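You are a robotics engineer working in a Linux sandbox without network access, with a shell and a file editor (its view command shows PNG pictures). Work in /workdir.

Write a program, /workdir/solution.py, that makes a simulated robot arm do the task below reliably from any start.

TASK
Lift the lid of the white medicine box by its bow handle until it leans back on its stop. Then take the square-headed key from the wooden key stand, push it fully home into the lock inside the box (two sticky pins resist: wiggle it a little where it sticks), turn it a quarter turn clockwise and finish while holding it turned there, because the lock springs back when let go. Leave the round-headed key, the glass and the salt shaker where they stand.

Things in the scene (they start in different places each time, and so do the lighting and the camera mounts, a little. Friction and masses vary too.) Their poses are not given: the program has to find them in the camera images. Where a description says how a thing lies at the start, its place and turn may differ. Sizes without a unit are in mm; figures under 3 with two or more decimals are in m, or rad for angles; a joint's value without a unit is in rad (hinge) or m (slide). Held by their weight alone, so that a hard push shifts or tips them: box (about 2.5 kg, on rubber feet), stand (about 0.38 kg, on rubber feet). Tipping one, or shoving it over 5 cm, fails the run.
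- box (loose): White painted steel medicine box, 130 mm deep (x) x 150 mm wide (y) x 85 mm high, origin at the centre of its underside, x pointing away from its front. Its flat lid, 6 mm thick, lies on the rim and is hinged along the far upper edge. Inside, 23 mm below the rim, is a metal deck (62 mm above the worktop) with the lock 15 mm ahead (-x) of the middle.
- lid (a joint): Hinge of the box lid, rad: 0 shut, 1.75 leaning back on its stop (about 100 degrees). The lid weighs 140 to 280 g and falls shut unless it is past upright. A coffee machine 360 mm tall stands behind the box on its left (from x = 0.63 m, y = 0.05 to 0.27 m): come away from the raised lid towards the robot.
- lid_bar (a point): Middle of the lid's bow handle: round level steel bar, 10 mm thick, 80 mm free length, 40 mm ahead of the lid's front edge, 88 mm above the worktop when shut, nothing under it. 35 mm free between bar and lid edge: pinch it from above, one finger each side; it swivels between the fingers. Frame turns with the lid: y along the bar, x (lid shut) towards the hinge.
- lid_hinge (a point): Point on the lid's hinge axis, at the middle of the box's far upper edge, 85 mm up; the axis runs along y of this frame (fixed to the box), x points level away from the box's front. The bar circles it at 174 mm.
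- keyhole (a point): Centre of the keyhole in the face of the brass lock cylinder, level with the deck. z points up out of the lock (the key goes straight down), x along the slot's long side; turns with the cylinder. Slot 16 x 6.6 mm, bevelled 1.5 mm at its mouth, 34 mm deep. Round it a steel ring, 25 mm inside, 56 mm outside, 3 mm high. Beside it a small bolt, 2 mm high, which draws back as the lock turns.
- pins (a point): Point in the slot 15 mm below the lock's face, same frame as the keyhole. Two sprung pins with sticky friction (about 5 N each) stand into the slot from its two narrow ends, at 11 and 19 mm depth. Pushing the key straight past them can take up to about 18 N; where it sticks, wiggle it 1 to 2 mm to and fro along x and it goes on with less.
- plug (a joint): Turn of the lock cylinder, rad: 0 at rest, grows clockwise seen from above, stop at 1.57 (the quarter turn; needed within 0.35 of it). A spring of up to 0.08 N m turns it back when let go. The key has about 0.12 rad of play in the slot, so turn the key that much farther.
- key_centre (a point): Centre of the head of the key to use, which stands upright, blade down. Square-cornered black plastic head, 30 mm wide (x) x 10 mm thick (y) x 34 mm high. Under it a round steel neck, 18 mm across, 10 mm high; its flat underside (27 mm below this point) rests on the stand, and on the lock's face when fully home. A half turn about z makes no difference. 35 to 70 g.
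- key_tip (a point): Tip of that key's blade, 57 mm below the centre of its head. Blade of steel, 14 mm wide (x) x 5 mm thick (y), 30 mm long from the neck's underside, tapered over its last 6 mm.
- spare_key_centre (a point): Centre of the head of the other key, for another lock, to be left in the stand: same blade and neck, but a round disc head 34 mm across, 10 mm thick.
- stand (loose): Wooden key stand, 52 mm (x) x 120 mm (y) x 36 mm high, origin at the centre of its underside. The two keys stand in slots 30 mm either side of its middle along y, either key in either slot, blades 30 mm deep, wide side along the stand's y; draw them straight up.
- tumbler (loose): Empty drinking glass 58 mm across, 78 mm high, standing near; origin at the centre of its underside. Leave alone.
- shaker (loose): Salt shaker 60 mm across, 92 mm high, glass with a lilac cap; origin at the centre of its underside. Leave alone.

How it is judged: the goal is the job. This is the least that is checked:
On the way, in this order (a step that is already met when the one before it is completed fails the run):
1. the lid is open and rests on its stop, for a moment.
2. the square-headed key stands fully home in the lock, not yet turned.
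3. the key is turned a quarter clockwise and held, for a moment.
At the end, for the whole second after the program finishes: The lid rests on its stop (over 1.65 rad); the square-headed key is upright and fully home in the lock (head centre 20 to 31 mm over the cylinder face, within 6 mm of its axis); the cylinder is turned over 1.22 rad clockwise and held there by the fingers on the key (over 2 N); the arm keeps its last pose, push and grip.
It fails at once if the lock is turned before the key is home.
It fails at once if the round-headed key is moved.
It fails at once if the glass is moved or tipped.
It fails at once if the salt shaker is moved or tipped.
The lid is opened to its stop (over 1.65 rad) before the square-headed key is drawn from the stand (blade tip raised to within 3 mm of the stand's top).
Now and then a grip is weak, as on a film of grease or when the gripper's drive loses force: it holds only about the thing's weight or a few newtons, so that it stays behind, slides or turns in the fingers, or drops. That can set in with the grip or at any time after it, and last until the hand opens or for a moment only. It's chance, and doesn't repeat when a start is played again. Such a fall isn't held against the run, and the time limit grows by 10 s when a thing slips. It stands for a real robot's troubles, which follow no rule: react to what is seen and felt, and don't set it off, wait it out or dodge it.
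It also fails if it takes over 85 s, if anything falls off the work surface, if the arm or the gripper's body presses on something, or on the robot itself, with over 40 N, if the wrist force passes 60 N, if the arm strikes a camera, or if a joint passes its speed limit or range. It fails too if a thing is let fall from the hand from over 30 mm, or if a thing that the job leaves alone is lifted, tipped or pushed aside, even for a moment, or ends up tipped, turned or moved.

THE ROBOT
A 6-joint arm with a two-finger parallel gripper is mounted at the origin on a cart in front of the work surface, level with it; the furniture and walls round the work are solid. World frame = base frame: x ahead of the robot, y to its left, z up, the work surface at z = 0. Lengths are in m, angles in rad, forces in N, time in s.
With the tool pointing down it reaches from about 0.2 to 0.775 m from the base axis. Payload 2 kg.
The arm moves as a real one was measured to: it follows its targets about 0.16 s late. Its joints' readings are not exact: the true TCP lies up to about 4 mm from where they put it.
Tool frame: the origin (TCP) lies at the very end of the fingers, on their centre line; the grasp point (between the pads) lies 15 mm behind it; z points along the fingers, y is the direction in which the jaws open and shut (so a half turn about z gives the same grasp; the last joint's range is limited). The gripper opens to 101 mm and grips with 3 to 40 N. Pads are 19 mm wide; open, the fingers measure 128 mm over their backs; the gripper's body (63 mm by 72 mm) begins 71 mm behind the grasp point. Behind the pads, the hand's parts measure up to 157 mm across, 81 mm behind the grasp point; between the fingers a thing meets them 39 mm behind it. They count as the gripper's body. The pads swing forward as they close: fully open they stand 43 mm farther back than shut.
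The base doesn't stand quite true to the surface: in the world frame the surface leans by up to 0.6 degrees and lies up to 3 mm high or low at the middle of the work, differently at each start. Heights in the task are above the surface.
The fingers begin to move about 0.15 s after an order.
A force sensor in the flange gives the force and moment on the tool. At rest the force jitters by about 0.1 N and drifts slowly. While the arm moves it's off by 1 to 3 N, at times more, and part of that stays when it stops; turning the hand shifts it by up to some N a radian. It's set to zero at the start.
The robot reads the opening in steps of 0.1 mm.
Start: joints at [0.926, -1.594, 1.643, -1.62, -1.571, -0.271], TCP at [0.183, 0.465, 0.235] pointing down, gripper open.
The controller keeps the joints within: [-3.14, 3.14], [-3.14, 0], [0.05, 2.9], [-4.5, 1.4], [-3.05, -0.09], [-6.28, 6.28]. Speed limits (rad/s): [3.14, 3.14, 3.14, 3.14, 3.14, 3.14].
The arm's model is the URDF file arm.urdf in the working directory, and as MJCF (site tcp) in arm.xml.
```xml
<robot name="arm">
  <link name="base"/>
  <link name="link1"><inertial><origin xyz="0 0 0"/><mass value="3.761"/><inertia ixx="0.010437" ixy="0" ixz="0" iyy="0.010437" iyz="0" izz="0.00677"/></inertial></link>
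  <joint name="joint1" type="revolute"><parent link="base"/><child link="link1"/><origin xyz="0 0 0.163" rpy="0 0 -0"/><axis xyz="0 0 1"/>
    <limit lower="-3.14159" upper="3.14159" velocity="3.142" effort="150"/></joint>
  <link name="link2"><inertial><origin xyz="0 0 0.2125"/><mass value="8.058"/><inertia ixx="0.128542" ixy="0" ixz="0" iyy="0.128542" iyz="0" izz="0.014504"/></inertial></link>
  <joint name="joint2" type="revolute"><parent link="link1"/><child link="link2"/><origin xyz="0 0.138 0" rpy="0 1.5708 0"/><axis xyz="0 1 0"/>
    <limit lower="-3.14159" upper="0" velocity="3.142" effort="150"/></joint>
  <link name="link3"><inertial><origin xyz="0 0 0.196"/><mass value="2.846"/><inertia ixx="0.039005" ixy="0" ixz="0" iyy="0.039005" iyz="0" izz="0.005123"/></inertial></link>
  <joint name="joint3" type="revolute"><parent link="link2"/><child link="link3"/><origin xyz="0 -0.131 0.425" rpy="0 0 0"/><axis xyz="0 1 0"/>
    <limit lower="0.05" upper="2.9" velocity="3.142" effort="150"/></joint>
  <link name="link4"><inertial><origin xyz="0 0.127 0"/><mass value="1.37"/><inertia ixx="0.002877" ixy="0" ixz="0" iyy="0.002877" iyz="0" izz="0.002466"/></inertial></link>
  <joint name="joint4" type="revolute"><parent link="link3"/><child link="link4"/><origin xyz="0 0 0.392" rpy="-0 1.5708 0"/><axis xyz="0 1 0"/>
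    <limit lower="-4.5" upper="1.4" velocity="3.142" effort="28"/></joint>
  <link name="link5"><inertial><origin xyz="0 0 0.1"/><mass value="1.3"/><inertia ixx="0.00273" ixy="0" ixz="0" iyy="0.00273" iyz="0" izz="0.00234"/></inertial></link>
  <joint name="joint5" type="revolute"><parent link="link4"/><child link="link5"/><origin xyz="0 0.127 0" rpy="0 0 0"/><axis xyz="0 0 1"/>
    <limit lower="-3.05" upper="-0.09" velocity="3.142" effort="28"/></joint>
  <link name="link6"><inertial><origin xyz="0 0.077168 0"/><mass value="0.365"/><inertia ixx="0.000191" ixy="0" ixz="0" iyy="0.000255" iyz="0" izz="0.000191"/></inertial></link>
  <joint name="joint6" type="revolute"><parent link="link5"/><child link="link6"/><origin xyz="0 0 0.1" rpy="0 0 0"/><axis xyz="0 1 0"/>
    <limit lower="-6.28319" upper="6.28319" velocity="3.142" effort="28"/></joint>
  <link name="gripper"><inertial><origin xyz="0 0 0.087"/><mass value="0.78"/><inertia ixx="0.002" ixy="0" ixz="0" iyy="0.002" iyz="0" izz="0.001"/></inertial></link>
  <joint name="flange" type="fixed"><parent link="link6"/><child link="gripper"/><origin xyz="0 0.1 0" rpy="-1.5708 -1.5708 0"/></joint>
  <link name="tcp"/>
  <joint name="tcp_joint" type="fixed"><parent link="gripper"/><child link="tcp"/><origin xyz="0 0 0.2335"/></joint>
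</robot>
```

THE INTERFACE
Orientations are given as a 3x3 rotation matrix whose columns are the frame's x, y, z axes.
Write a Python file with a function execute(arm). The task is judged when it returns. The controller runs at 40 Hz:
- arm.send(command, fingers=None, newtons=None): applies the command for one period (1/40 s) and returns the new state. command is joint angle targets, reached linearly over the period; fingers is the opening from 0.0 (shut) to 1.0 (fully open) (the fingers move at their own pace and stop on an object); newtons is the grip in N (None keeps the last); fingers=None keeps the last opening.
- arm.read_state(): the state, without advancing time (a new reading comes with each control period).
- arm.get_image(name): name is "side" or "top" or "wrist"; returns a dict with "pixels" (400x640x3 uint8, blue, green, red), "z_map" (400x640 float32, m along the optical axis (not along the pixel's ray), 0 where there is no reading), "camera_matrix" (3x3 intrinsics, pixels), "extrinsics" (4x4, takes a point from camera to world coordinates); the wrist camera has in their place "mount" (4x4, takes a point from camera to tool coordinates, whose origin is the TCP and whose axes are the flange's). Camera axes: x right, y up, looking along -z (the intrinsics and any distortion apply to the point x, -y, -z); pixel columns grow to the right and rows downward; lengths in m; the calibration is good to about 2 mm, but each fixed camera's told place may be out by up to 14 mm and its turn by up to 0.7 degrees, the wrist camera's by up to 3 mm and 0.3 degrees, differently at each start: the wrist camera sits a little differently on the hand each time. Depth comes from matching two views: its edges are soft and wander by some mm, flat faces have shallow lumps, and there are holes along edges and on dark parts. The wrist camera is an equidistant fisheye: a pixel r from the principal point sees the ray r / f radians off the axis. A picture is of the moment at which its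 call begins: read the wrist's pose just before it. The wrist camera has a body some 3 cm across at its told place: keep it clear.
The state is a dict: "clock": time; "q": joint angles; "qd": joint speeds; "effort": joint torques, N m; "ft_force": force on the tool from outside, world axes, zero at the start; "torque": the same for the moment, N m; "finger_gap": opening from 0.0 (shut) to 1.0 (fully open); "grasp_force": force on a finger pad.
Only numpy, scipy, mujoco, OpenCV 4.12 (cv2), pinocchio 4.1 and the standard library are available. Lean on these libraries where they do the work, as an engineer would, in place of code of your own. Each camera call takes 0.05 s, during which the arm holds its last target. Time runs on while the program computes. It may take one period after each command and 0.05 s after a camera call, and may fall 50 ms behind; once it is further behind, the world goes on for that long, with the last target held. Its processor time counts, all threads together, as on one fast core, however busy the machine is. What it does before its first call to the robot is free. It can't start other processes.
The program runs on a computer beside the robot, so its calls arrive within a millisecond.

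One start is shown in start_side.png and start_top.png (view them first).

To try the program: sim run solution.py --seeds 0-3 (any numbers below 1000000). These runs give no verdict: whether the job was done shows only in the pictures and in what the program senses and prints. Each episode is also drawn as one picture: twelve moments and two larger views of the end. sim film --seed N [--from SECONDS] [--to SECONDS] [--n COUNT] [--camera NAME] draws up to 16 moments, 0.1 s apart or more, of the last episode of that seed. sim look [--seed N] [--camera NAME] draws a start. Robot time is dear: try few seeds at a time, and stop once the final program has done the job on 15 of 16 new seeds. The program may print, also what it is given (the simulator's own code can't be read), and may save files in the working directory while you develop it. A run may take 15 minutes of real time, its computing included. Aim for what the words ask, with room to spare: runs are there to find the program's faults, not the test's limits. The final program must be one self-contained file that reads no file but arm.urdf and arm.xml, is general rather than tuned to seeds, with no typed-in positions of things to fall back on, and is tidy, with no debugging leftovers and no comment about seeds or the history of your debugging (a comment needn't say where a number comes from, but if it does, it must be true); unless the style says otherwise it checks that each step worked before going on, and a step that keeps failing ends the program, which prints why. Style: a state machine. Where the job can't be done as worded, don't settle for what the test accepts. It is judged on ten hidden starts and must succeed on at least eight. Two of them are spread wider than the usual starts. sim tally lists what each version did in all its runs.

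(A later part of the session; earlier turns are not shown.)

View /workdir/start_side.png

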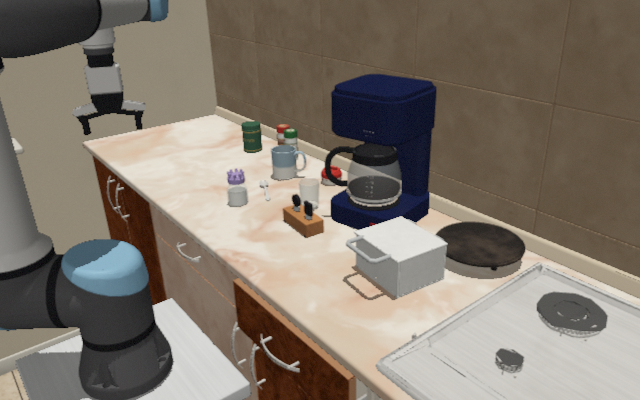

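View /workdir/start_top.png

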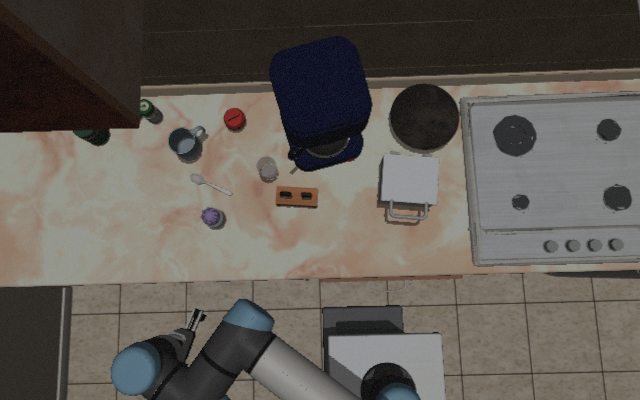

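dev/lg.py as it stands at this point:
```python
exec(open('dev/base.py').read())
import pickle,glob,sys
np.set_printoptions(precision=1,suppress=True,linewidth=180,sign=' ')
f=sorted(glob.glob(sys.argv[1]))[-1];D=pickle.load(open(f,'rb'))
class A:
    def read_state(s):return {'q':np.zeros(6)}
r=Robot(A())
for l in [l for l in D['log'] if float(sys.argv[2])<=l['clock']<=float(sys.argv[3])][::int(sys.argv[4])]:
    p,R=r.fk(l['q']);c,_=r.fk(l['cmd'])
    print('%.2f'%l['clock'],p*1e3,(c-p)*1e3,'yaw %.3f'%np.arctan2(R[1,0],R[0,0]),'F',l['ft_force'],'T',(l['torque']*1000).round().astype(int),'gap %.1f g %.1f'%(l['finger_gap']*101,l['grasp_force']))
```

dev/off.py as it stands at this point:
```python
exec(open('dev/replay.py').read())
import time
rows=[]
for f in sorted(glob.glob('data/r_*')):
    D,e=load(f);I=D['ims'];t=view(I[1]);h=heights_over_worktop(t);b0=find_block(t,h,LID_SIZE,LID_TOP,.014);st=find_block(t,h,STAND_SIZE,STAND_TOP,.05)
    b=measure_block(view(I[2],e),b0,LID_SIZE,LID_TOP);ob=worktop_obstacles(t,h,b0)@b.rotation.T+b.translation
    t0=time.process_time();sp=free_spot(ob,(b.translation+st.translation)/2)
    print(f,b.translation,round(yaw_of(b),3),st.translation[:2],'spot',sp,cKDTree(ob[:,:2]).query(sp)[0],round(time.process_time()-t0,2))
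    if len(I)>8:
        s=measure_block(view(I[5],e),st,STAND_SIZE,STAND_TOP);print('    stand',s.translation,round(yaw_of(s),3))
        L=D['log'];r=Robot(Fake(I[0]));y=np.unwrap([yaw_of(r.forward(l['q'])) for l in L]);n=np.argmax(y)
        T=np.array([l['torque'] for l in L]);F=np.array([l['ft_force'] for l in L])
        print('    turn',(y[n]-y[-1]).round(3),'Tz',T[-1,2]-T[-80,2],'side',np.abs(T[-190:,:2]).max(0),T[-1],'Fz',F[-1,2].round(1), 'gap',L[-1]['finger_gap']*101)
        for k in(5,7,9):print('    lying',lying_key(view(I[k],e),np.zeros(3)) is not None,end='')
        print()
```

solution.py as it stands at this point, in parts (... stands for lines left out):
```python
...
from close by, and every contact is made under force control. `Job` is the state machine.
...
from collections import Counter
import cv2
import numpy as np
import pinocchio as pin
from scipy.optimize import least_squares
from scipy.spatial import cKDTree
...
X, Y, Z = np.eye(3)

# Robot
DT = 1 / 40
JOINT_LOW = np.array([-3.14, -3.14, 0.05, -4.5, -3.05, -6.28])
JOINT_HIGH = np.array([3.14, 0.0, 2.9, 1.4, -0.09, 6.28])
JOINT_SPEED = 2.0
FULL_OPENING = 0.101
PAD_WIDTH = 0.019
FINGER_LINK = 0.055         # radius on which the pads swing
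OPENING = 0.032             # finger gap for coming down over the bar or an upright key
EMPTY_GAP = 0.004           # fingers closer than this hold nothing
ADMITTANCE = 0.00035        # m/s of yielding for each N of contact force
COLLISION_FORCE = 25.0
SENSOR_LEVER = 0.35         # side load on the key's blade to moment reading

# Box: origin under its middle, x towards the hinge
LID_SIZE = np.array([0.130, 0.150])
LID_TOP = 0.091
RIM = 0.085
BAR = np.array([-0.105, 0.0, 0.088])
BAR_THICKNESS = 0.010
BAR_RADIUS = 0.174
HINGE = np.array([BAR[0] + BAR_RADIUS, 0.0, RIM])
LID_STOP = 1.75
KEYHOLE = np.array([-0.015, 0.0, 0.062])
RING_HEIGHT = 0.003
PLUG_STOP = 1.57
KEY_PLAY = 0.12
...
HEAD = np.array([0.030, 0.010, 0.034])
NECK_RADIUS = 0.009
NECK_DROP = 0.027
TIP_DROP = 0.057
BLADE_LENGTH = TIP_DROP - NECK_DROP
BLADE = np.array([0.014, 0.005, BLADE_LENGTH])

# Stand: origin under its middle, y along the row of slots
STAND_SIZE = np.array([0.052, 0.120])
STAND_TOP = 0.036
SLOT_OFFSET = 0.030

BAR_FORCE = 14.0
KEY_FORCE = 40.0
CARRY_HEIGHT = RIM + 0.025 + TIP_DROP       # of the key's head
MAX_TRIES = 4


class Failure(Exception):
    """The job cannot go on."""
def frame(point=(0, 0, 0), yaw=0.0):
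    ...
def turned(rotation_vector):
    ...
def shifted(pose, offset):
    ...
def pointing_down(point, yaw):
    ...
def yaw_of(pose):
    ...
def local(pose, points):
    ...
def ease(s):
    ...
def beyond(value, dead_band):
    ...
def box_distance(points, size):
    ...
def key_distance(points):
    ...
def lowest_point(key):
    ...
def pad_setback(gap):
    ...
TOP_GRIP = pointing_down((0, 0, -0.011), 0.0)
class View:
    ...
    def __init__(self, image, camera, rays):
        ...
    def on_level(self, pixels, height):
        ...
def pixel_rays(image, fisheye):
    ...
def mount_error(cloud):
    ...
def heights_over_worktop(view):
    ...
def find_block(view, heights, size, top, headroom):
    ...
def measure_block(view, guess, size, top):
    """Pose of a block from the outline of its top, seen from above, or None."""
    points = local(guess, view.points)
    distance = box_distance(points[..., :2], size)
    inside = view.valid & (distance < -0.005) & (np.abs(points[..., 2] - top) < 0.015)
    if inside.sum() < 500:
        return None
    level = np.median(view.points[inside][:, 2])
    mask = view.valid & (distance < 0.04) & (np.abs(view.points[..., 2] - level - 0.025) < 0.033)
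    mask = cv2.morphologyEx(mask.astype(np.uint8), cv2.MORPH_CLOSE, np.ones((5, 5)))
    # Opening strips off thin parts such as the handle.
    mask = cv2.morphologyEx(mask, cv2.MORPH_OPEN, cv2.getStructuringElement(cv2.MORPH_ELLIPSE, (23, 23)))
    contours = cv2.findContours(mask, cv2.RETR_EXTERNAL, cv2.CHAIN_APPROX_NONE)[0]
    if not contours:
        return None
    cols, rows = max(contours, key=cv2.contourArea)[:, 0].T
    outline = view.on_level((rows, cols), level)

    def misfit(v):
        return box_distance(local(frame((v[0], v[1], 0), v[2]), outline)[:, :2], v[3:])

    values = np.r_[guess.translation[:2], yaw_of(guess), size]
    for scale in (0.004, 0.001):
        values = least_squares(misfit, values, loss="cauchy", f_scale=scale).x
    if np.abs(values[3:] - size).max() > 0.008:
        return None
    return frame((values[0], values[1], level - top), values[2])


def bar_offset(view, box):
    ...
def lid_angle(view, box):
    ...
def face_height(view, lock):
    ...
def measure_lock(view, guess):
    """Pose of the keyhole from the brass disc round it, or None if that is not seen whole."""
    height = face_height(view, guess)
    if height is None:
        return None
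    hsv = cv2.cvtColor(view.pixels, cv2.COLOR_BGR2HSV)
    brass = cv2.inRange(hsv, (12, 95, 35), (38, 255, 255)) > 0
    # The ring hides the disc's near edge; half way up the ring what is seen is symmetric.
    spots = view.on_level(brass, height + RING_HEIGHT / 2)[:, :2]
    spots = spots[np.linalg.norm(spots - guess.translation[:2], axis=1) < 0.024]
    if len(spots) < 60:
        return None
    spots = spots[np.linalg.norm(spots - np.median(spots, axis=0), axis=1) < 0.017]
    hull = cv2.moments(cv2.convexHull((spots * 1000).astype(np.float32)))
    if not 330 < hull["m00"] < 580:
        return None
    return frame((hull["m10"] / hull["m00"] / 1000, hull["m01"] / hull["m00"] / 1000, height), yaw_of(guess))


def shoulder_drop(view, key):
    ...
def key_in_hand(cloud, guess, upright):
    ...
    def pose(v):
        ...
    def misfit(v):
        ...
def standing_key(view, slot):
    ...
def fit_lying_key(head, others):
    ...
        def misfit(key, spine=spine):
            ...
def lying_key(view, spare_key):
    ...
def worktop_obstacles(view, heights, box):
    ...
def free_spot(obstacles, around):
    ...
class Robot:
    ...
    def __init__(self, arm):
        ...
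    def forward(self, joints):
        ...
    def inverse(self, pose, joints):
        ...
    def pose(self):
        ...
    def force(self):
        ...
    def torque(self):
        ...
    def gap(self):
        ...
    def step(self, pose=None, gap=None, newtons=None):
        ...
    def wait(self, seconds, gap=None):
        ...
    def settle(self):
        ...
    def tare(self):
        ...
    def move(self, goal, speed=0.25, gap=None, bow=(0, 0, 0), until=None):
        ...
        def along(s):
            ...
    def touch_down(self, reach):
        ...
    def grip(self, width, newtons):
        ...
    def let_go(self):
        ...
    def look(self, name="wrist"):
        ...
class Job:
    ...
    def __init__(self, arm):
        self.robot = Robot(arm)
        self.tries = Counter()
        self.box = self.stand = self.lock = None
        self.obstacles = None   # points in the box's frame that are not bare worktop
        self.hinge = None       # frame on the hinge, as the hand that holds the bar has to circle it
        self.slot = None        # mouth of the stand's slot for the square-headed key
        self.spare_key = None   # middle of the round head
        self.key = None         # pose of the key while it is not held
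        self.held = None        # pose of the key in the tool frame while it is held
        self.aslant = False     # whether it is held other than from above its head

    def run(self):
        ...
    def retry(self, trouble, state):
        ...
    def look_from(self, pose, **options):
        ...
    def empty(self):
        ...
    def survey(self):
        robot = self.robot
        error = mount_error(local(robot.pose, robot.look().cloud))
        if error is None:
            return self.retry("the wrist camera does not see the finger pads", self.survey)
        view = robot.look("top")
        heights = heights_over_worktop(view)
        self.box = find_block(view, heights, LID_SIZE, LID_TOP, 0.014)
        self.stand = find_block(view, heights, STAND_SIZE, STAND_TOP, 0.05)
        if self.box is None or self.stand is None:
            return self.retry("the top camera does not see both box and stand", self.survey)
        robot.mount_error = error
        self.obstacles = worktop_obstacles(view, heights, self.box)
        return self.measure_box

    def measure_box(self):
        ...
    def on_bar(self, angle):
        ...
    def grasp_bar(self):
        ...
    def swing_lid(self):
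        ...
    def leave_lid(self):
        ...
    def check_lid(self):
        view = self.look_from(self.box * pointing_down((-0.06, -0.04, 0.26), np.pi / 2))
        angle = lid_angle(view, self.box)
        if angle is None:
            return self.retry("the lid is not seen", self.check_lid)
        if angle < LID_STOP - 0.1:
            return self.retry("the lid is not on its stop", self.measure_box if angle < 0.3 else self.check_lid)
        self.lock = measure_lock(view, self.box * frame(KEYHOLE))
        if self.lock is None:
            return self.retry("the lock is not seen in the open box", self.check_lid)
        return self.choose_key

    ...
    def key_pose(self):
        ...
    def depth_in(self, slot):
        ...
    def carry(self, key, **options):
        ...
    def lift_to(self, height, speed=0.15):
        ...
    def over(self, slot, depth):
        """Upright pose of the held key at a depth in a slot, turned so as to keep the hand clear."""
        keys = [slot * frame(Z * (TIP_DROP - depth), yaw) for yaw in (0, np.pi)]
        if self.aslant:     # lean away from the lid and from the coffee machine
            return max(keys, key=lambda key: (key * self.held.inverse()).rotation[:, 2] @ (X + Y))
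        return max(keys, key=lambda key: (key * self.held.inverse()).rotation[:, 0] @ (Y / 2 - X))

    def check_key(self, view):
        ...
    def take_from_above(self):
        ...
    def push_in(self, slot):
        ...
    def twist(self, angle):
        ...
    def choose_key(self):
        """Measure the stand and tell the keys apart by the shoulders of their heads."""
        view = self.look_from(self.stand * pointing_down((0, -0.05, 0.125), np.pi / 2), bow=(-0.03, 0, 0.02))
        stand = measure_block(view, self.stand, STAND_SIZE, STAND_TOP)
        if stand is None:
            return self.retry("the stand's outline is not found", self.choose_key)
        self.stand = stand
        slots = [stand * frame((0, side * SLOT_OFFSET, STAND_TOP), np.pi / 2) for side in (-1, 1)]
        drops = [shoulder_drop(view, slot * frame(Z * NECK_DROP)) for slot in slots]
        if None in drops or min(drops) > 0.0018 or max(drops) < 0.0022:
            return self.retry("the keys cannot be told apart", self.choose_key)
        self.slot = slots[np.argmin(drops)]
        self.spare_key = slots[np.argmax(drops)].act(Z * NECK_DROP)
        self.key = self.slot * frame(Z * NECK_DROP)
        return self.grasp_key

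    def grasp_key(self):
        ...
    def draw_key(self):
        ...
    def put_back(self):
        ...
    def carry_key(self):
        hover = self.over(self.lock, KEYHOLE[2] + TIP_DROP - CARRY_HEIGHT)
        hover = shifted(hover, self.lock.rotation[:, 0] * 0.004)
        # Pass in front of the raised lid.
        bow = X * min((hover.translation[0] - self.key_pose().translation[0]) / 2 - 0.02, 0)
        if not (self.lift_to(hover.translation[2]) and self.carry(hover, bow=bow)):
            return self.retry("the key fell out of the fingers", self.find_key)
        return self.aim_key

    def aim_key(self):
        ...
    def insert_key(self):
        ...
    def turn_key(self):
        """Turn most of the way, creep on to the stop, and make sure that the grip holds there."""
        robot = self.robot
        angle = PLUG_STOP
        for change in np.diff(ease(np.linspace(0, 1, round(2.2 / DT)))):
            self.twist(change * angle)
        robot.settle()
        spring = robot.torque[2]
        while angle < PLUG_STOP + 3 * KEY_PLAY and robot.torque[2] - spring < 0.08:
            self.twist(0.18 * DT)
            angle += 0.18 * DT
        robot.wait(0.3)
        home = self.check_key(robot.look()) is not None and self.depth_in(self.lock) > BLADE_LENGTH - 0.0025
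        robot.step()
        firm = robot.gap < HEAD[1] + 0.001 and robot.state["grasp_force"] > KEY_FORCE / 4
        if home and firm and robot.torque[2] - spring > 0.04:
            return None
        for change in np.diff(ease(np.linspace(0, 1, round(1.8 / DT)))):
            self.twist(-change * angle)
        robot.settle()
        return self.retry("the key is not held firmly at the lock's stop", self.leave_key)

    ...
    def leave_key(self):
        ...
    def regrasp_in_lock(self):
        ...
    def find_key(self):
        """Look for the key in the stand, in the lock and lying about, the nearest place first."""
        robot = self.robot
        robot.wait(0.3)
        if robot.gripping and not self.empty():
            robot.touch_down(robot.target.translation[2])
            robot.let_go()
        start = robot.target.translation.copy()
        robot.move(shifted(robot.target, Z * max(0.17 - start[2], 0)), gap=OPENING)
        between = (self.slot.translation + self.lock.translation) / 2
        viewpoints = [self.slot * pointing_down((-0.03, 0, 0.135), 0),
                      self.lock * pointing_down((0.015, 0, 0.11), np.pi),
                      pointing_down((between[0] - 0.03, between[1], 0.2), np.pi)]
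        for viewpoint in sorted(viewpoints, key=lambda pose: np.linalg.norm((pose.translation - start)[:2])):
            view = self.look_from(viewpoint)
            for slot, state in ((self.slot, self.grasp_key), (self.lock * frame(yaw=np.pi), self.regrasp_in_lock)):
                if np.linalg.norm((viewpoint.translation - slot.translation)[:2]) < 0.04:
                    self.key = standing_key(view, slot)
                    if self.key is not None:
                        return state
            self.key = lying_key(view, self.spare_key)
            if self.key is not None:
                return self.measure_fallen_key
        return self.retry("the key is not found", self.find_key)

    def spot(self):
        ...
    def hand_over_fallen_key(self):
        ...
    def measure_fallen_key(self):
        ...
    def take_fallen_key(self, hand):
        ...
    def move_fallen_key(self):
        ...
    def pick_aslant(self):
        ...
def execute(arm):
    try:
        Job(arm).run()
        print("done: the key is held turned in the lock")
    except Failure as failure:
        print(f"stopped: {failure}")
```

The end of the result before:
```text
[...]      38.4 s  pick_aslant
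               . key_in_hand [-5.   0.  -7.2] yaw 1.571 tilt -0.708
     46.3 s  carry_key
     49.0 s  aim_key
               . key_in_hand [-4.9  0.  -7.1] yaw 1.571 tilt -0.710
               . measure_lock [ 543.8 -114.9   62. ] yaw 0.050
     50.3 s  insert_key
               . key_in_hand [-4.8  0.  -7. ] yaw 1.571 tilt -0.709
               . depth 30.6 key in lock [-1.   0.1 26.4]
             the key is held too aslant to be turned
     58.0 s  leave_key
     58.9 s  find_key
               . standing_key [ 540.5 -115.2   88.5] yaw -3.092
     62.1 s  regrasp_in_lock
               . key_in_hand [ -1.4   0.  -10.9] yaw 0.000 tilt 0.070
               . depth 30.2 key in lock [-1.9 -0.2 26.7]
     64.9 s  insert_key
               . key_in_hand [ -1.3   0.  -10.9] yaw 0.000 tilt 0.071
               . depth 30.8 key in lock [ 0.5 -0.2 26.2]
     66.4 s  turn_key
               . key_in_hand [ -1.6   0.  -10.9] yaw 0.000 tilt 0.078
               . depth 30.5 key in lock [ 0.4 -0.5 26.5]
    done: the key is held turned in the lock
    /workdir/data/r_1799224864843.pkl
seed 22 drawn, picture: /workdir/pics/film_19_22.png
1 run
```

```bash
cd /workdir; python3 dev/lg.py 'data/r_1799224666598*' 45 47.8 8;echo; python3 dev/lg.py 'data/r_1799224666598*' 53 61 6; python3 - <<'E'
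exec(open('dev/replay.py').read())
D,e=load('data/r_1799224666598.pkl');I=[i for i in D['ims'] if 42<i['s']['clock']]
print([round(i['s']['clock'],1) for i in I]);I=[cv2.resize(i['pixels'][110:270,190:446],None,fx=2.5,fy=2.5) for i in I]+[np.zeros((400,640,3),'uint8')]*9
cv2.imwrite('m.png',np.vstack([np.hstack(I[i:i+3]) for i in(0,3,6)]))
E
```

View /workdir/m.png

```text
45.00 [556.3 -71.4  81.2] [ 0.   0.2 -0.1] yaw 1.652 F [-3.6 -1.6  3. ] T [-252  540   45] gap 9.9 g 4.3
45.20 [556.3 -71.4  81.2] [-0.   0.1 -0.1] yaw 1.580 F [-2.2 -0.8  3.1] T [-233  485   65] gap 9.9 g 4.3
45.40 [556.3 -71.4  81.2] [ 0.   0.1 -0.1] yaw 1.561 F [-2.8 -1.4  2.9] T [-253  416   45] gap 9.9 g 4.3
45.60 [556.3 -71.4  81.2] [-0.   0.2 -0.1] yaw 1.558 F [-2.7 -1.1  2.7] T [-248  410   56] gap 9.9 g 4.3
45.80 [556.3 -71.4  81.2] [-0.   0.2 -0.2] yaw 1.542 F [-2.2 -0.5  2.8] T [-241  410   70] gap 9.9 g 4.3
46.00 [556.2 -71.4  81.2] [-0.   0.1 -0.1] yaw 1.509 F [-2.1 -0.7  2.5] T [-222  395   67] gap 9.9 g 4.3
46.20 [556.2 -71.4  81.2] [-0.   0.2 -0.1] yaw 1.473 F [-2.8 -0.5  2.2] T [-223  384   66] gap 9.9 g 4.4
46.40 [556.2 -71.4  81.2] [-0.   0.1 -0.1] yaw 1.437 F [-2.5 -1.1  2.4] T [-231  366   67] gap 9.9 g 4.4
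46.60 [556.2 -71.4  81.2] [-0.   0.2 -0.1] yaw 1.401 F [-2.3 -0.9  2.6] T [-268  396   93] gap 9.9 g 4.7
46.80 [556.1 -71.5  81.1] [ 0.   0.2 -0.1] yaw 1.365 F [-2.  -1.4  2.1] T [-283  423  110] gap 10.4 g 4.9
47.00 [556.1 -71.4  81.1] [ 0.1  0.1 -0. ] yaw 1.333 F [-1.7 -0.3  1.7] T [-260  352  145] gap 10.9 g 5.0
47.20 [556.1 -71.4  81.1] [ 0.1  0.1 -0. ] yaw 1.325 F [-1.7 -1.1  1.8] T [-237  352  129] gap 11.0 g 5.1
47.45 [556.1 -71.4  81.1] [ 0.   0.1 -0.1] yaw 1.324 F [-1.4 -1.2  1.6] T [-229  354  136] gap 11.0 g 5.1
47.65 [556.1 -71.4  81.1] [ 0.1  0.1 -0. ] yaw 1.336 F [-1.7 -0.5  2.2] T [-236  284   92] gap 11.0 g 3.8

53.00 [552.8 -70.7  82.4] [ 0.  -0.  -0.6] yaw 3.128 F [-1.9 -6.2  0.5] T [-49  24   0] gap 31.9 g 0.0
53.15 [552.8 -70.7  81.9] [ 0.  -0.  -0.1] yaw 3.128 F [-2.7 -6.1  0.3] T [-51  32   5] gap 31.9 g 0.0
53.30 [552.9 -70.7  81.8] [-0. -0. -0.] yaw 3.128 F [-2.2 -6.1  0.3] T [-48  22  -9] gap 31.9 g 0.0
53.45 [552.9 -70.7  81.8] [-0. -0.  0.] yaw 3.128 F [-2.3 -6.2  0.5] T [-48  26  14] gap 29.9 g 0.0
53.60 [552.9 -70.7  81.8] [ 0.  0.  0.] yaw 3.128 F [-2.4 -5.9  0.4] T [-55  36  13] gap 16.7 g 0.0
53.75 [552.9 -70.7  81.8] [-0. -0. -0.] yaw 3.128 F [-2.5 -6.   0.1] T [-51  21  17] gap 13.8 g 0.0
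53.90 [552.9 -70.7  81.8] [-0.  0. -0.] yaw 3.128 F [-2.5 -6.   0.5] T [-46  27  10] gap 10.9 g 0.0
54.05 [552.9 -70.7  81.9] [-0.   0.  -0.1] yaw 3.128 F [-3.5 -5.9  1.4] T [-15 193   7] gap 9.3 g 20.0
54.20 [552.9 -70.7  82. ] [-0.1  0.  -0.2] yaw 3.128 F [-3.4 -5.8  2.7] T [   3  255   17] gap 8.8 g 35.7
54.40 [552.9 -70.6  82. ] [ 0.8 -0.3 -0. ] yaw 3.128 F [-3.6 -6.2  3. ] T [   1  261   22] gap 8.8 g 35.7
54.55 [554.1 -71.   82.1] [ 1.8 -0.6  0.1] yaw 3.128 F [-3.  -6.4 -0.6] T [ 247  106    1] gap 8.8 g 35.4
54.70 [555.6 -71.4  81.9] [ 0.3 -0.1 -0.5] yaw 3.128 F [-4.1 -6.   0.9] T [  97  469   15] gap 8.8 g 35.5
54.85 [555.9 -71.5  81.6] [-0.  -0.1 -0.7] yaw 3.128 F [-5.4 -4.7  7.4] T [335 944 -11] gap 8.8 g 36.4
55.00 [556.  -71.6  81.5] [-0.2  0.  -0.9] yaw 3.128 F [-6.2 -4.7 11.3] T [ 475 1356  -22] gap 8.8 g 37.0
55.15 [556.1 -71.6  81.4] [-0.4  0.  -1. ] yaw 3.128 F [-6.2 -4.2 14.1] T [ 580 1524  -32] gap 8.8 g 37.5
55.30 [556.  -71.6  81.4] [-0.5  0.1 -0.9] yaw 3.128 F [-6.  -4.2 15.1] T [ 564 1502  -42] gap 8.8 g 37.6
55.45 [555.9 -71.6  81.5] [-0.5  0.1 -0.5] yaw 3.128 F [-4.4 -5.1 11.9] T [398 942 -24] gap 8.8 g 37.3
55.60 [555.8 -71.6  81.6] [-0.4  0.1 -0.3] yaw 3.128 F [-2.9 -6.   7.4] T [163 215  -4] gap 8.8 g 36.4
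55.75 [555.7 -71.6  81.6] [-0.3  0.1 -0.4] yaw 3.128 F [-2.5 -5.9  5.9] T [104  -7  13] gap 8.8 g 36.2
55.95 [555.5 -71.6  81.4] [-0.1  0.1 -0.1] yaw 3.128 F [-2.8 -6.6  1.8] T [-152  -20   31] gap 9.6 g 10.1
56.10 [555.4 -71.6  81.3] [-0.   0.1 -0.1] yaw 3.124 F [-2.6 -6.8  1.6] T [-94 -30  28] gap 9.6 g 9.4
56.25 [555.4 -71.5  81.2] [ 0.   0.1 -0.1] yaw 3.103 F [-3.6 -6.5  0.9] T [-150   14   39] gap 9.6 g 9.3
56.40 [555.4 -71.4  81.2] [ 0.   0.2 -0.1] yaw 3.048 F [-3.7 -6.4  1.3] T [-90  54  47] gap 9.6 g 9.4
56.55 [555.4 -71.2  81.1] [ 0.1  0.3 -0.1] yaw 2.954 F [-3.5 -6.5  1.1] T [-143   66   31] gap 9.6 g 9.4
56.70 [555.5 -71.   81.1] [ 0.2  0.4 -0.1] yaw 2.819 F [-4.1 -6.1  2.4] T [-369  129   50] gap 9.6 g 9.3
56.85 [555.6 -70.8  81. ] [ 0.3  0.5 -0.1] yaw 2.650 F [-4.3 -5.5  1.6] T [-591  284   66] gap 9.6 g 9.3
57.00 [555.8 -70.5  80.9] [ 0.4  0.5 -0.1] yaw 2.459 F [-4.5 -5.1  1.5] T [-729  494   85] gap 9.6 g 9.3
57.15 [555.9 -70.3  80.8] [ 0.6  0.5  0. ] yaw 2.260 F [-5.7 -4.7  0.3] T [-794  798  106] gap 9.6 g 9.3
57.30 [556.1 -70.1  80.7] [ 0.6  0.4  0. ] yaw 2.067 F [-5.9 -4.4  2.1] T [-752 1009  122] gap 9.6 g 9.4
57.45 [556.3 -70.   80.6] [ 0.6  0.3  0.1] yaw 1.894 F [-6.6 -2.4  1.8] T [-605 1192  140] gap 9.8 g 9.4
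57.60 [556.5 -69.9  80.5] [ 0.5  0.2  0.1] yaw 1.753 F [-5.1 -1.8  1.1] T [-465 1228  148] gap 9.8 g 9.4
57.75 [556.6 -69.8  80.5] [ 0.4  0.1  0.1] yaw 1.652 F [-5.2 -1.2  1.3] T [-360 1098  135] gap 9.8 g 9.4
57.90 [556.6 -69.8  80.5] [ 0.3  0.1  0.1] yaw 1.592 F [-4.7 -1.5  1.3] T [-310  995  109] gap 9.8 g 9.4
58.05 [556.6 -69.8  80.4] [ 0.2  0.   0.1] yaw 1.566 F [-4.1 -1.   1.5] T [-225  877  111] gap 9.8 g 9.4
58.20 [556.6 -69.8  80.4] [ 0.3  0.   0.1] yaw 1.559 F [-4.1 -1.3  1.1] T [-204  831   96] gap 9.8 g 9.4
58.35 [556.6 -69.8  80.4] [ 0.3  0.   0.1] yaw 1.558 F [-3.9 -1.4  1.5] T [-199  824   99] gap 9.8 g 9.4
58.50 [556.6 -69.8  80.4] [ 0.2  0.   0. ] yaw 1.558 F [-4.  -1.1  1.1] T [-196  836  107] gap 9.8 g 9.4
58.65 [556.6 -69.8  80.4] [ 0.2  0.   0. ] yaw 1.542 F [-4.2 -0.9  1.7] T [-174  782  108] gap 9.8 g 9.4
58.80 [556.6 -69.8  80.4] [ 0.2 -0.   0. ] yaw 1.517 F [-3.7 -0.4  0.5] T [-149  715  111] gap 9.8 g 9.4
58.95 [556.6 -69.8  80.3] [ 0.2 -0.  -0. ] yaw 1.491 F [-3.1 -0.7  1.7] T [-128  638  120] gap 9.8 g 9.4
59.10 [556.6 -69.8  80.3] [ 0.2 -0.   0. ] yaw 1.464 F [-3.1 -0.   1.6] T [-109  596  110] gap 9.8 g 9.4
59.25 [556.6 -69.8  80.3] [ 0.2 -0.  -0. ] yaw 1.437 F [-2.6 -0.1  1.5] T [-108  570  100] gap 9.8 g 9.4
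59.40 [556.7 -69.8  80.2] [ 0.1 -0.  -0. ] yaw 1.410 F [-2.8 -0.8  1.7] T [-88 522 105] gap 9.8 g 9.4
59.55 [556.6 -69.7  80.1] [ 0.2 -0.1  0. ] yaw 1.383 F [-2.7 -0.4  1.5] T [-51 572 147] gap 9.8 g 9.4
59.70 [556.6 -69.8  80.1] [ 0.2 -0.1  0. ] yaw 1.356 F [-2.2  0.3  1. ] T [-60 571 205] gap 10.1 g 9.4
59.85 [556.6 -69.8  80. ] [ 0.2 -0.1  0.1] yaw 1.341 F [-2.   0.2  1.3] T [-67 558 216] gap 10.3 g 9.4
60.00 [556.6 -69.8  80. ] [ 0.2 -0.1  0.1] yaw 1.338 F [-1.9  0.4  1.7] T [-56 572 205] gap 10.4 g 9.4
60.15 [556.7 -69.8  80. ] [ 0.2 -0.1  0.1] yaw 1.338 F [-2.   0.3  1.1] T [-54 575 210] gap 10.4 g 9.4
60.35 [556.6 -69.8  80. ] [ 0.2 -0.1  0.1] yaw 1.338 F [-2.1  0.4  1.2] T [-67 570 216] gap 10.4 g 9.4
60.50 [556.6 -69.8  80. ] [ 0.1 -0.  -0. ] yaw 1.342 F [-2.2  0.   1. ] T [-42 539 188] gap 10.4 g 8.7
60.65 [556.5 -69.7  79.9] [-0.1 -0.1 -0. ] yaw 1.377 F [-1.9  0.1  1.7] T [-64 408 136] gap 9.9 g 8.0
60.80 [556.4 -69.7  79.9] [-0.3 -0.  -0.1] yaw 1.470 F [-2.5 -0.1  1.8] T [-56 232  48] gap 9.8 g 8.0
60.95 [556.1 -69.8  79.9] [-0.5 -0.1 -0.1] yaw 1.631 F [-2.  -0.4  1.8] T [-44  71  30] gap 9.8 g 8.0
[43.0, 47.3, 51.8, 54.3, 55.8, 60.2, 64.8, 67.3, 68.8, 73.2]
```

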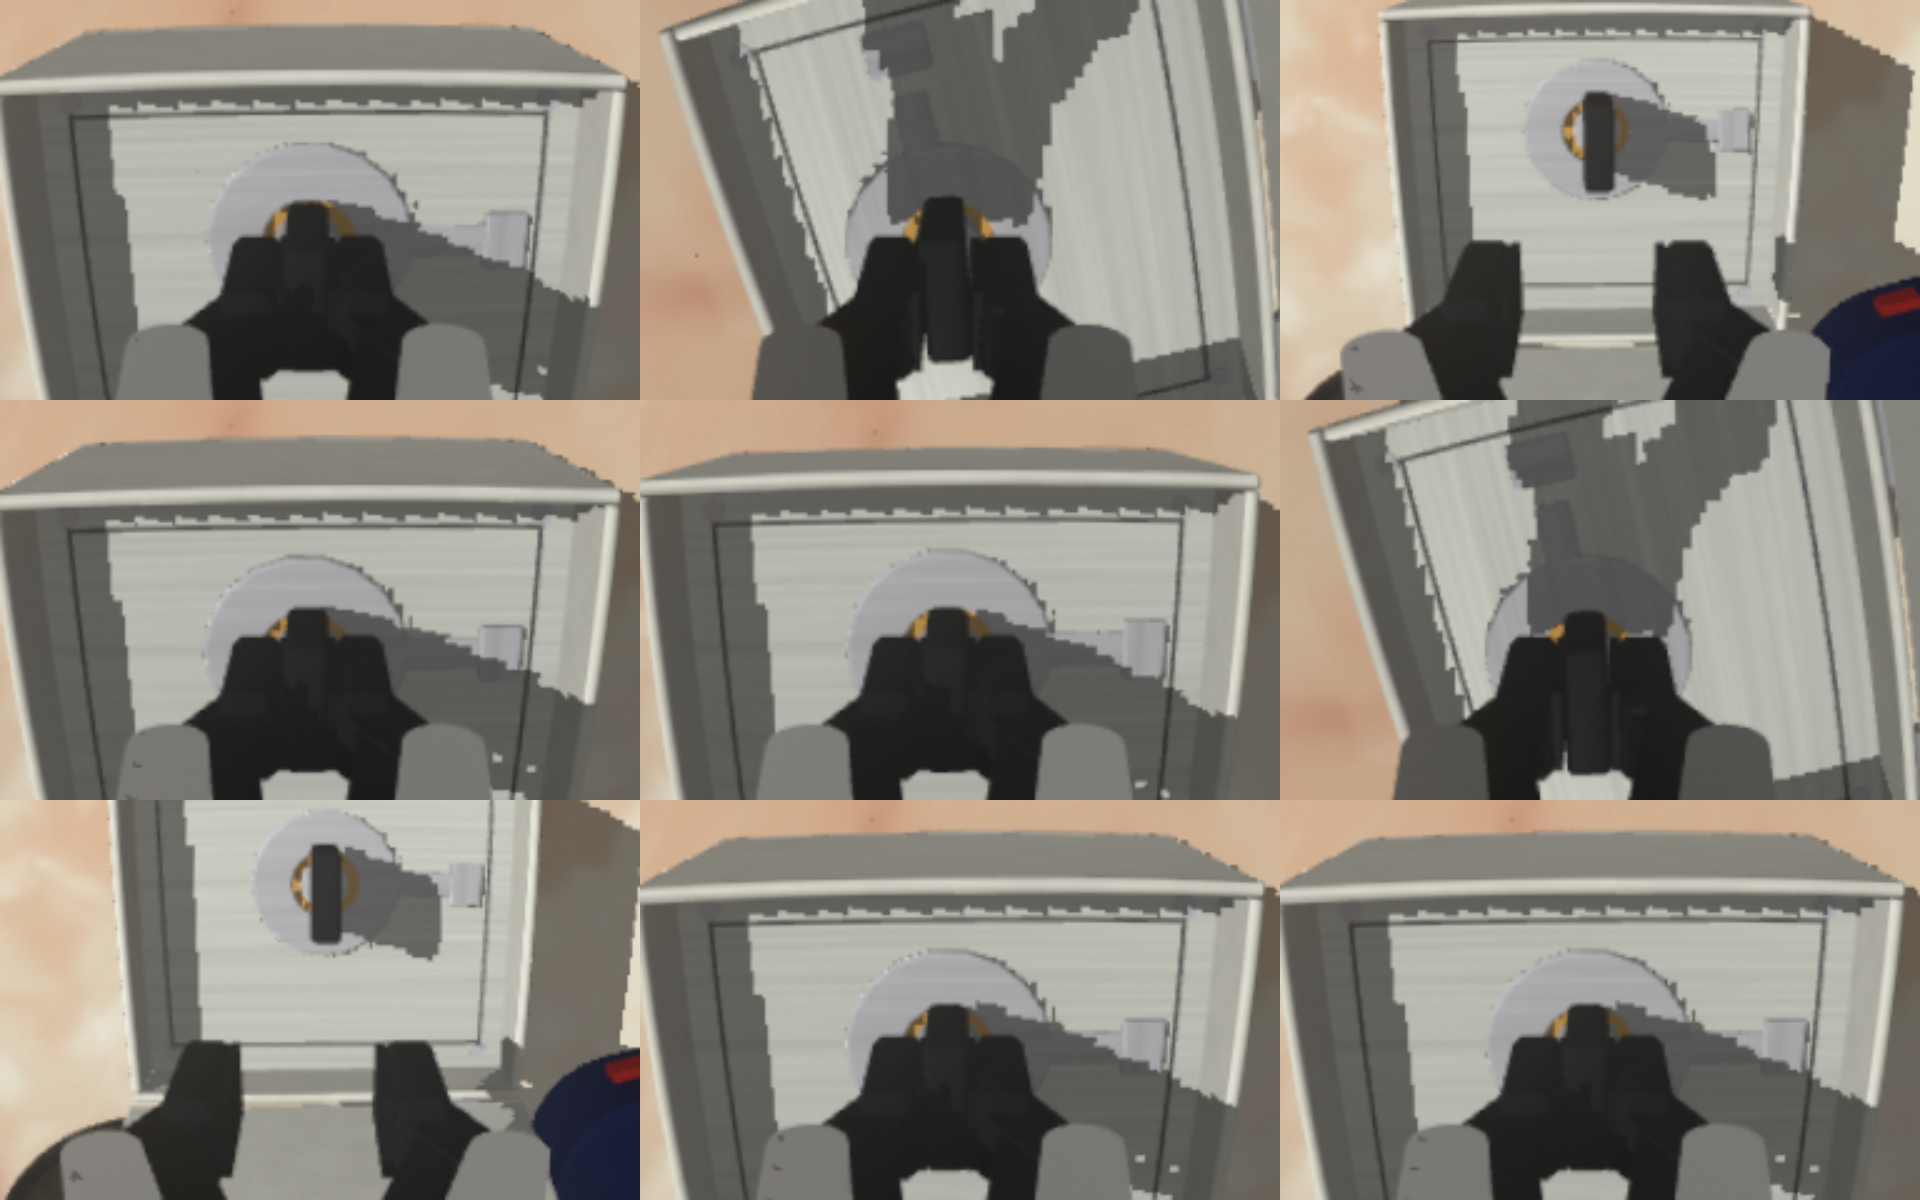

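```bash
cd /workdir; python3 - <<'E'
exec(open('dev/replay.py').read())
for n,f in enumerate(sorted(glob.glob('data/r_*'))):
    D,e=load(f);I=D['ims']
    if len(I)<9: continue
    t=view(I[1]);h=heights_over_worktop(t);b0=find_block(t,h,LID_SIZE,LID_TOP,.014);b=measure_block(view(I[2],e),b0,LID_SIZE,LID_TOP)
    out=[]
    for im in I[4:11]:
        v=view(im,e);l=measure_lock(v,b*frame(KEYHOLE))
        if l is None or np.linalg.norm(v.origin[:2]-l.translation[:2])>.12: continue
        hsv=cv2.cvtColor(v.pixels,cv2.COLOR_BGR2HSV);L=local(l,v.on_level(np.ones((400,640),bool),l.translation[2]+.0015)).reshape(400,640,3);r=np.hypot(L[...,0],L[...,1])
        a=hsv[(r<.0105)&(np.abs(L[...,1])>.0055)];g=hsv[(r>.015)&(r<.024)&(hsv[...,2]>35)]
        out.append('brass H%s S%s V%s ringS%s'%(np.percentile(a[:,0],[5,95]),np.percentile(a[:,1],[5,50]).round(),np.percentile(a[:,2],5).round(),np.percentile(g[:,1],[50,97]).round()))
    print(out[:2])
    if n in(0,3,4):
        v=view(I[5],e);P=v.cloud;P=P[(P[:,0]>.58)&(P[:,0]<.8)&(np.linalg.norm(P-v.tool.translation,axis=1)>.13)]
        for lo,hi in((.03,.1),(.1,.2),(.2,.4)):
            print('   z',lo,[round(float(np.percentile(Q[:,0],.5)),3) if len(Q:=P[(P[:,2]>lo)&(P[:,2]<hi)&(np.abs(P[:,1]-y)<.02)])>50 else None for y in np.arange(.08,.33,.04)])
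        P=t.cloud+(b.translation-b0.translation);P=P[(P[:,0]>.55)&(P[:,0]<.8)&(P[:,2]>.25)]
        print('   top',[round(float(np.percentile(Q[:,0],.5)),3) if len(Q:=P[(np.abs(P[:,1]-y)<.02)])>20 else None for y in np.arange(.0,.33,.04)])
E
```

```text
['brass H[17. 18.] S[145. 146.] V225.0 ringS[17. 19.]', 'brass H[16. 18.] S[122. 152.] V125.0 ringS[17. 25.]']
   z 0.03 [0.644, 0.635, 0.626, 0.623, 0.632, 0.679, 0.666]
   z 0.1 [0.587, 0.647, 0.647, 0.656, 0.633, None, None]
   z 0.2 [None, 0.651, 0.635, 0.632, None, None, None]
   top [None, 0.671, 0.653, 0.644, 0.632, 0.63, 0.641, 0.736, None]
['brass H[27. 31.] S[120. 123.] V210.0 ringS[ 6. 14.]', 'brass H[19. 19.] S[160. 162.] V167.0 ringS[11. 14.]']
['brass H[19. 21.] S[169. 172.] V111.0 ringS[3. 6.]', 'brass H[19. 20.] S[171. 173.] V117.0 ringS[3. 6.]']
   z 0.03 [0.622, 0.637, 0.627, 0.625, 0.632, 0.656, 0.655]
   z 0.1 [0.658, 0.648, 0.648, 0.657, 0.634, None, None]
   z 0.2 [None, 0.653, 0.635, 0.632, None, None, None]
   top [None, 0.661, 0.653, 0.644, 0.636, 0.634, 0.64, 0.737, None]
['brass H[19. 20.] S[125. 127.] V141.0 ringS[11. 13.]', 'brass H[20. 23.] S[133. 140.] V139.0 ringS[11. 14.]']
   z 0.03 [0.644, 0.634, 0.626, 0.623, 0.632, 0.633, 0.627]
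   z 0.1 [0.663, 0.646, 0.646, 0.656, 0.632, None, None]
   z 0.2 [None, 0.679, 0.677, None, None, None, None]
   top [None, 0.674, 0.653, 0.644, 0.635, 0.63, 0.638, 0.737, None]
['brass H[18. 19.] S[123. 129.] V104.0 ringS[ 8. 11.]', 'brass H[18. 19.] S[133. 137.] V99.0 ringS[ 6. 12.]']
['brass H[30. 31.] S[118. 123.] V218.0 ringS[ 9. 10.]', 'brass H[18. 26.] S[132. 135.] V146.0 ringS[ 4. 10.]']
['brass H[26. 31.] S[124. 127.] V220.0 ringS[11. 12.]', 'brass H[19. 22.] S[111. 147.] V113.0 ringS[11. 13.]']
['brass H[19. 20.] S[166. 167.] V190.0 ringS[4. 5.]']
['brass H[25. 27.] S[150. 155.] V234.0 ringS[21. 23.]', 'brass H[ 18. 119.] S[ 16. 163.] V11.0 ringS[21. 23.]']
['brass H[18. 19.] S[149. 153.] V153.0 ringS[3. 5.]']
['brass H[24. 26.] S[149. 152.] V239.0 ringS[1. 4.]']
['brass H[28. 29.] S[147. 150.] V210.0 ringS[16. 17.]', 'brass H[18.  67.5] S[  3. 152.] V74.0 ringS[ 4. 13.]']
```

```bash
cd /workdir; python3 - <<'E'
s=open('solution.py').read()
def rep(a,b):
    global s
    assert s.count(a)==1,(s.count(a),a); s=s.replace(a,b)
rep("(12, 95, 35), (38, 255, 255)","(10, 75, 35), (40, 255, 255)")
rep("cv2.MORPH_CLOSE, np.ones((5, 5)))","cv2.MORPH_CLOSE, np.ones((9, 9)))")
rep('''        """Upright pose of the held key at a depth in a slot, turned so as to keep the hand clear."""
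        keys = [slot * frame(Z * (TIP_DROP - depth), yaw) for yaw in (0, np.pi)]
        if self.aslant:     # lean away from the lid and from the coffee machine
            return max(keys, key=lambda key: (key * self.held.inverse()).rotation[:, 2] @ (X + Y))
        return max(keys, key=lambda key: (key * self.held.inverse()).rotation[:, 0] @ (Y / 2 - X))
''','''        """Upright pose of the held key at a depth in a slot; a slanted hand leans away from the lid."""
        key = slot * frame(Z * (TIP_DROP - depth))
        fingers = (key * self.held.inverse()).rotation[:, 2]
        return key * frame(yaw=np.pi) if self.aslant and fingers @ (X + Y) < 0 else key
''')
rep("measure_lock(view, self.box * frame(KEYHOLE))","measure_lock(view, self.box * frame(KEYHOLE, np.pi))")
rep("shifted(hover, self.lock.rotation[:, 0] * 0.004)","shifted(hover, self.lock.rotation[:, 0] * -0.004)")
rep("self.lock * pointing_down((0.015, 0, 0.11), np.pi)","self.lock * pointing_down((-0.015, 0, 0.11), 0)")
rep("(self.lock * frame(yaw=np.pi), self.regrasp_in_lock)","(self.lock, self.regrasp_in_lock)")
rep("""        self.box = self.stand = self.lock = None
""","""        self.box = self.stand = None
        self.lock = None        # mouth of the keyhole; as for `slot`, x is the wrist camera's side
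""")
rep("""        robot.mount_error = error
""","""        # The wrist camera rides on the stand's +y side, unless that is near the coffee machine.
        camera = self.stand.act(Y * (SLOT_OFFSET + CAMERA_OFFSET))
        if yaw_of(self.stand) < -0.3 and camera[0] > COFFEE_MACHINE_X - 0.04:
            self.stand = self.stand * frame(yaw=np.pi)
        robot.mount_error = error
""")
rep("""        view = self.look_from(self.stand * pointing_down""","""        if self.stand.rotation[0, 0] < 0:       # swing the camera round by the robot's side
            self.robot.move(pointing_down(self.robot.target.translation, np.pi))
        view = self.look_from(self.stand * pointing_down""")
rep("PAD_WIDTH = 0.019\n","PAD_WIDTH = 0.019\nCAMERA_OFFSET = 0.08        # of the wrist camera, along the tool's x\n")
rep("BAR_FORCE = 14.0\n","COFFEE_MACHINE_X = 0.63\n\nBAR_FORCE = 14.0\n")
rep("""        firm = robot.gap < HEAD[1] + 0.001 and robot.state["grasp_force"] > KEY_FORCE / 4
        if home and firm and robot.torque[2] - spring > 0.04:
""","""        grip = robot.state["grasp_force"]
        if home and grip > 6 and robot.gap < HEAD[1] + 0.0015 and robot.torque[2] - spring > 0.04:
            print(f"done: the key is {self.depth_in(self.lock) * 1000:.1f} mm deep, "
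                  f"turned {angle:.2f} rad to the stop and held with {grip:.0f} N")
""")
rep("""        print("done: the key is held turned in the lock")
""","")
open('solution.py','w').write(s)
E
(sed 's/^COFFEE_MACHINE_X = 0.63/COFFEE_MACHINE_X = 0.3/' solution.py; cat dev/hook.py; echo "FAULTS=[('swing_lid',2.0,'open',(45,.5)),('draw_key',1.0,'open',(1.6,.06))]"; cat dev/fault.py) > dev/inj_f.py; sim run dev/inj_f.py --seeds 13 | grep -v -e shoulder -e mount | cut -c1-150
```

```text
seed 13: ran (56.9 s)
  peaks (forces smoothed over 0.04 s; joint_speed as a share of its limit): {'wrist_N': 15.61, 'joint_speed': 0.62}
  printed:
      0.0 s  survey
               . find_block [595.3 -40.1   0. ] yaw -0.130
               . find_block [485.4 318.4   0. ] yaw -0.380
      0.1 s  measure_box
               . measure_block [581.9 -47.    0.6] yaw -0.110
      2.3 s  grasp_bar
               . bar_offset -2.5
      5.5 s  swing_lid
               ! fault open (45, 0.5) at 7.45
             the bar slipped out of the fingers
      8.5 s  leave_lid
      9.4 s  check_lid
               . lid_angle 70.8
             the lid is not on its stop
     10.4 s  measure_box
               . measure_block [582.  -46.6   0.7] yaw -0.113
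     11.5 s  grasp_bar
               . bar_offset -2.9
     14.7 s  swing_lid
     19.3 s  leave_lid
     20.1 s  check_lid
               . lid_angle 1740.4
               . measure_lock [569.3 -46.8  62.8] yaw 3.029
     21.3 s  choose_key
               . measure_block [471.9 308.7   2.6] yaw 2.729
     25.1 s  grasp_key
               . key_in_hand [ -0.2   0.  -10.4] yaw 0.000 tilt -0.014
     27.7 s  draw_key
               . key_in_hand [ -0.4   0.  -10.4] yaw 0.000 tilt -0.010
               ! fault open (1.6, 0.06) at 28.73
               . key_in_hand [-0.2  0.   8. ] yaw -0.000 tilt -0.004
             the key slips in the fingers
     29.4 s  put_back
               . key_in_hand [-0.1  0.   7.9] yaw -0.000 tilt -0.007
     34.6 s  find_key
               . standing_key [460.2 280.7  65.3] yaw -1.984
     36.2 s  grasp_key
               . key_in_hand [ -0.4   0.  -10.9] yaw 0.000 tilt -0.004
     38.8 s  draw_key
               . key_in_hand [ -0.3   0.  -10.8] yaw -0.000 tilt 0.002
               . key_in_hand [ -0.6   0.  -10.8] yaw 0.000 tilt -0.005
     40.5 s  carry_key
     42.4 s  aim_key
               . key_in_hand [ -0.5   0.  -10.8] yaw 0.000 tilt -0.001
               . measure_lock [568.8 -45.   62.8] yaw 3.029
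     43.8 s  insert_key
               . key_in_hand [ -0.6   0.  -10.9] yaw 0.000 tilt -0.002
               . depth 30.1 key in lock [ 0.3  0.1 26.9]
     51.0 s  turn_key
               . key_in_hand [ -0.5   0.  -10.8] yaw 0.000 tilt -0.001
               . depth 30.3 key in lock [ 1.   1.  26.7]
    done: the key is 30.3 mm deep, turned 1.78 rad to the stop and held with 36 N
    /workdir/data/r_1799224999827.pkl
seed 13 drawn, picture: /workdir/pics/film_20_13.png
1 run
```

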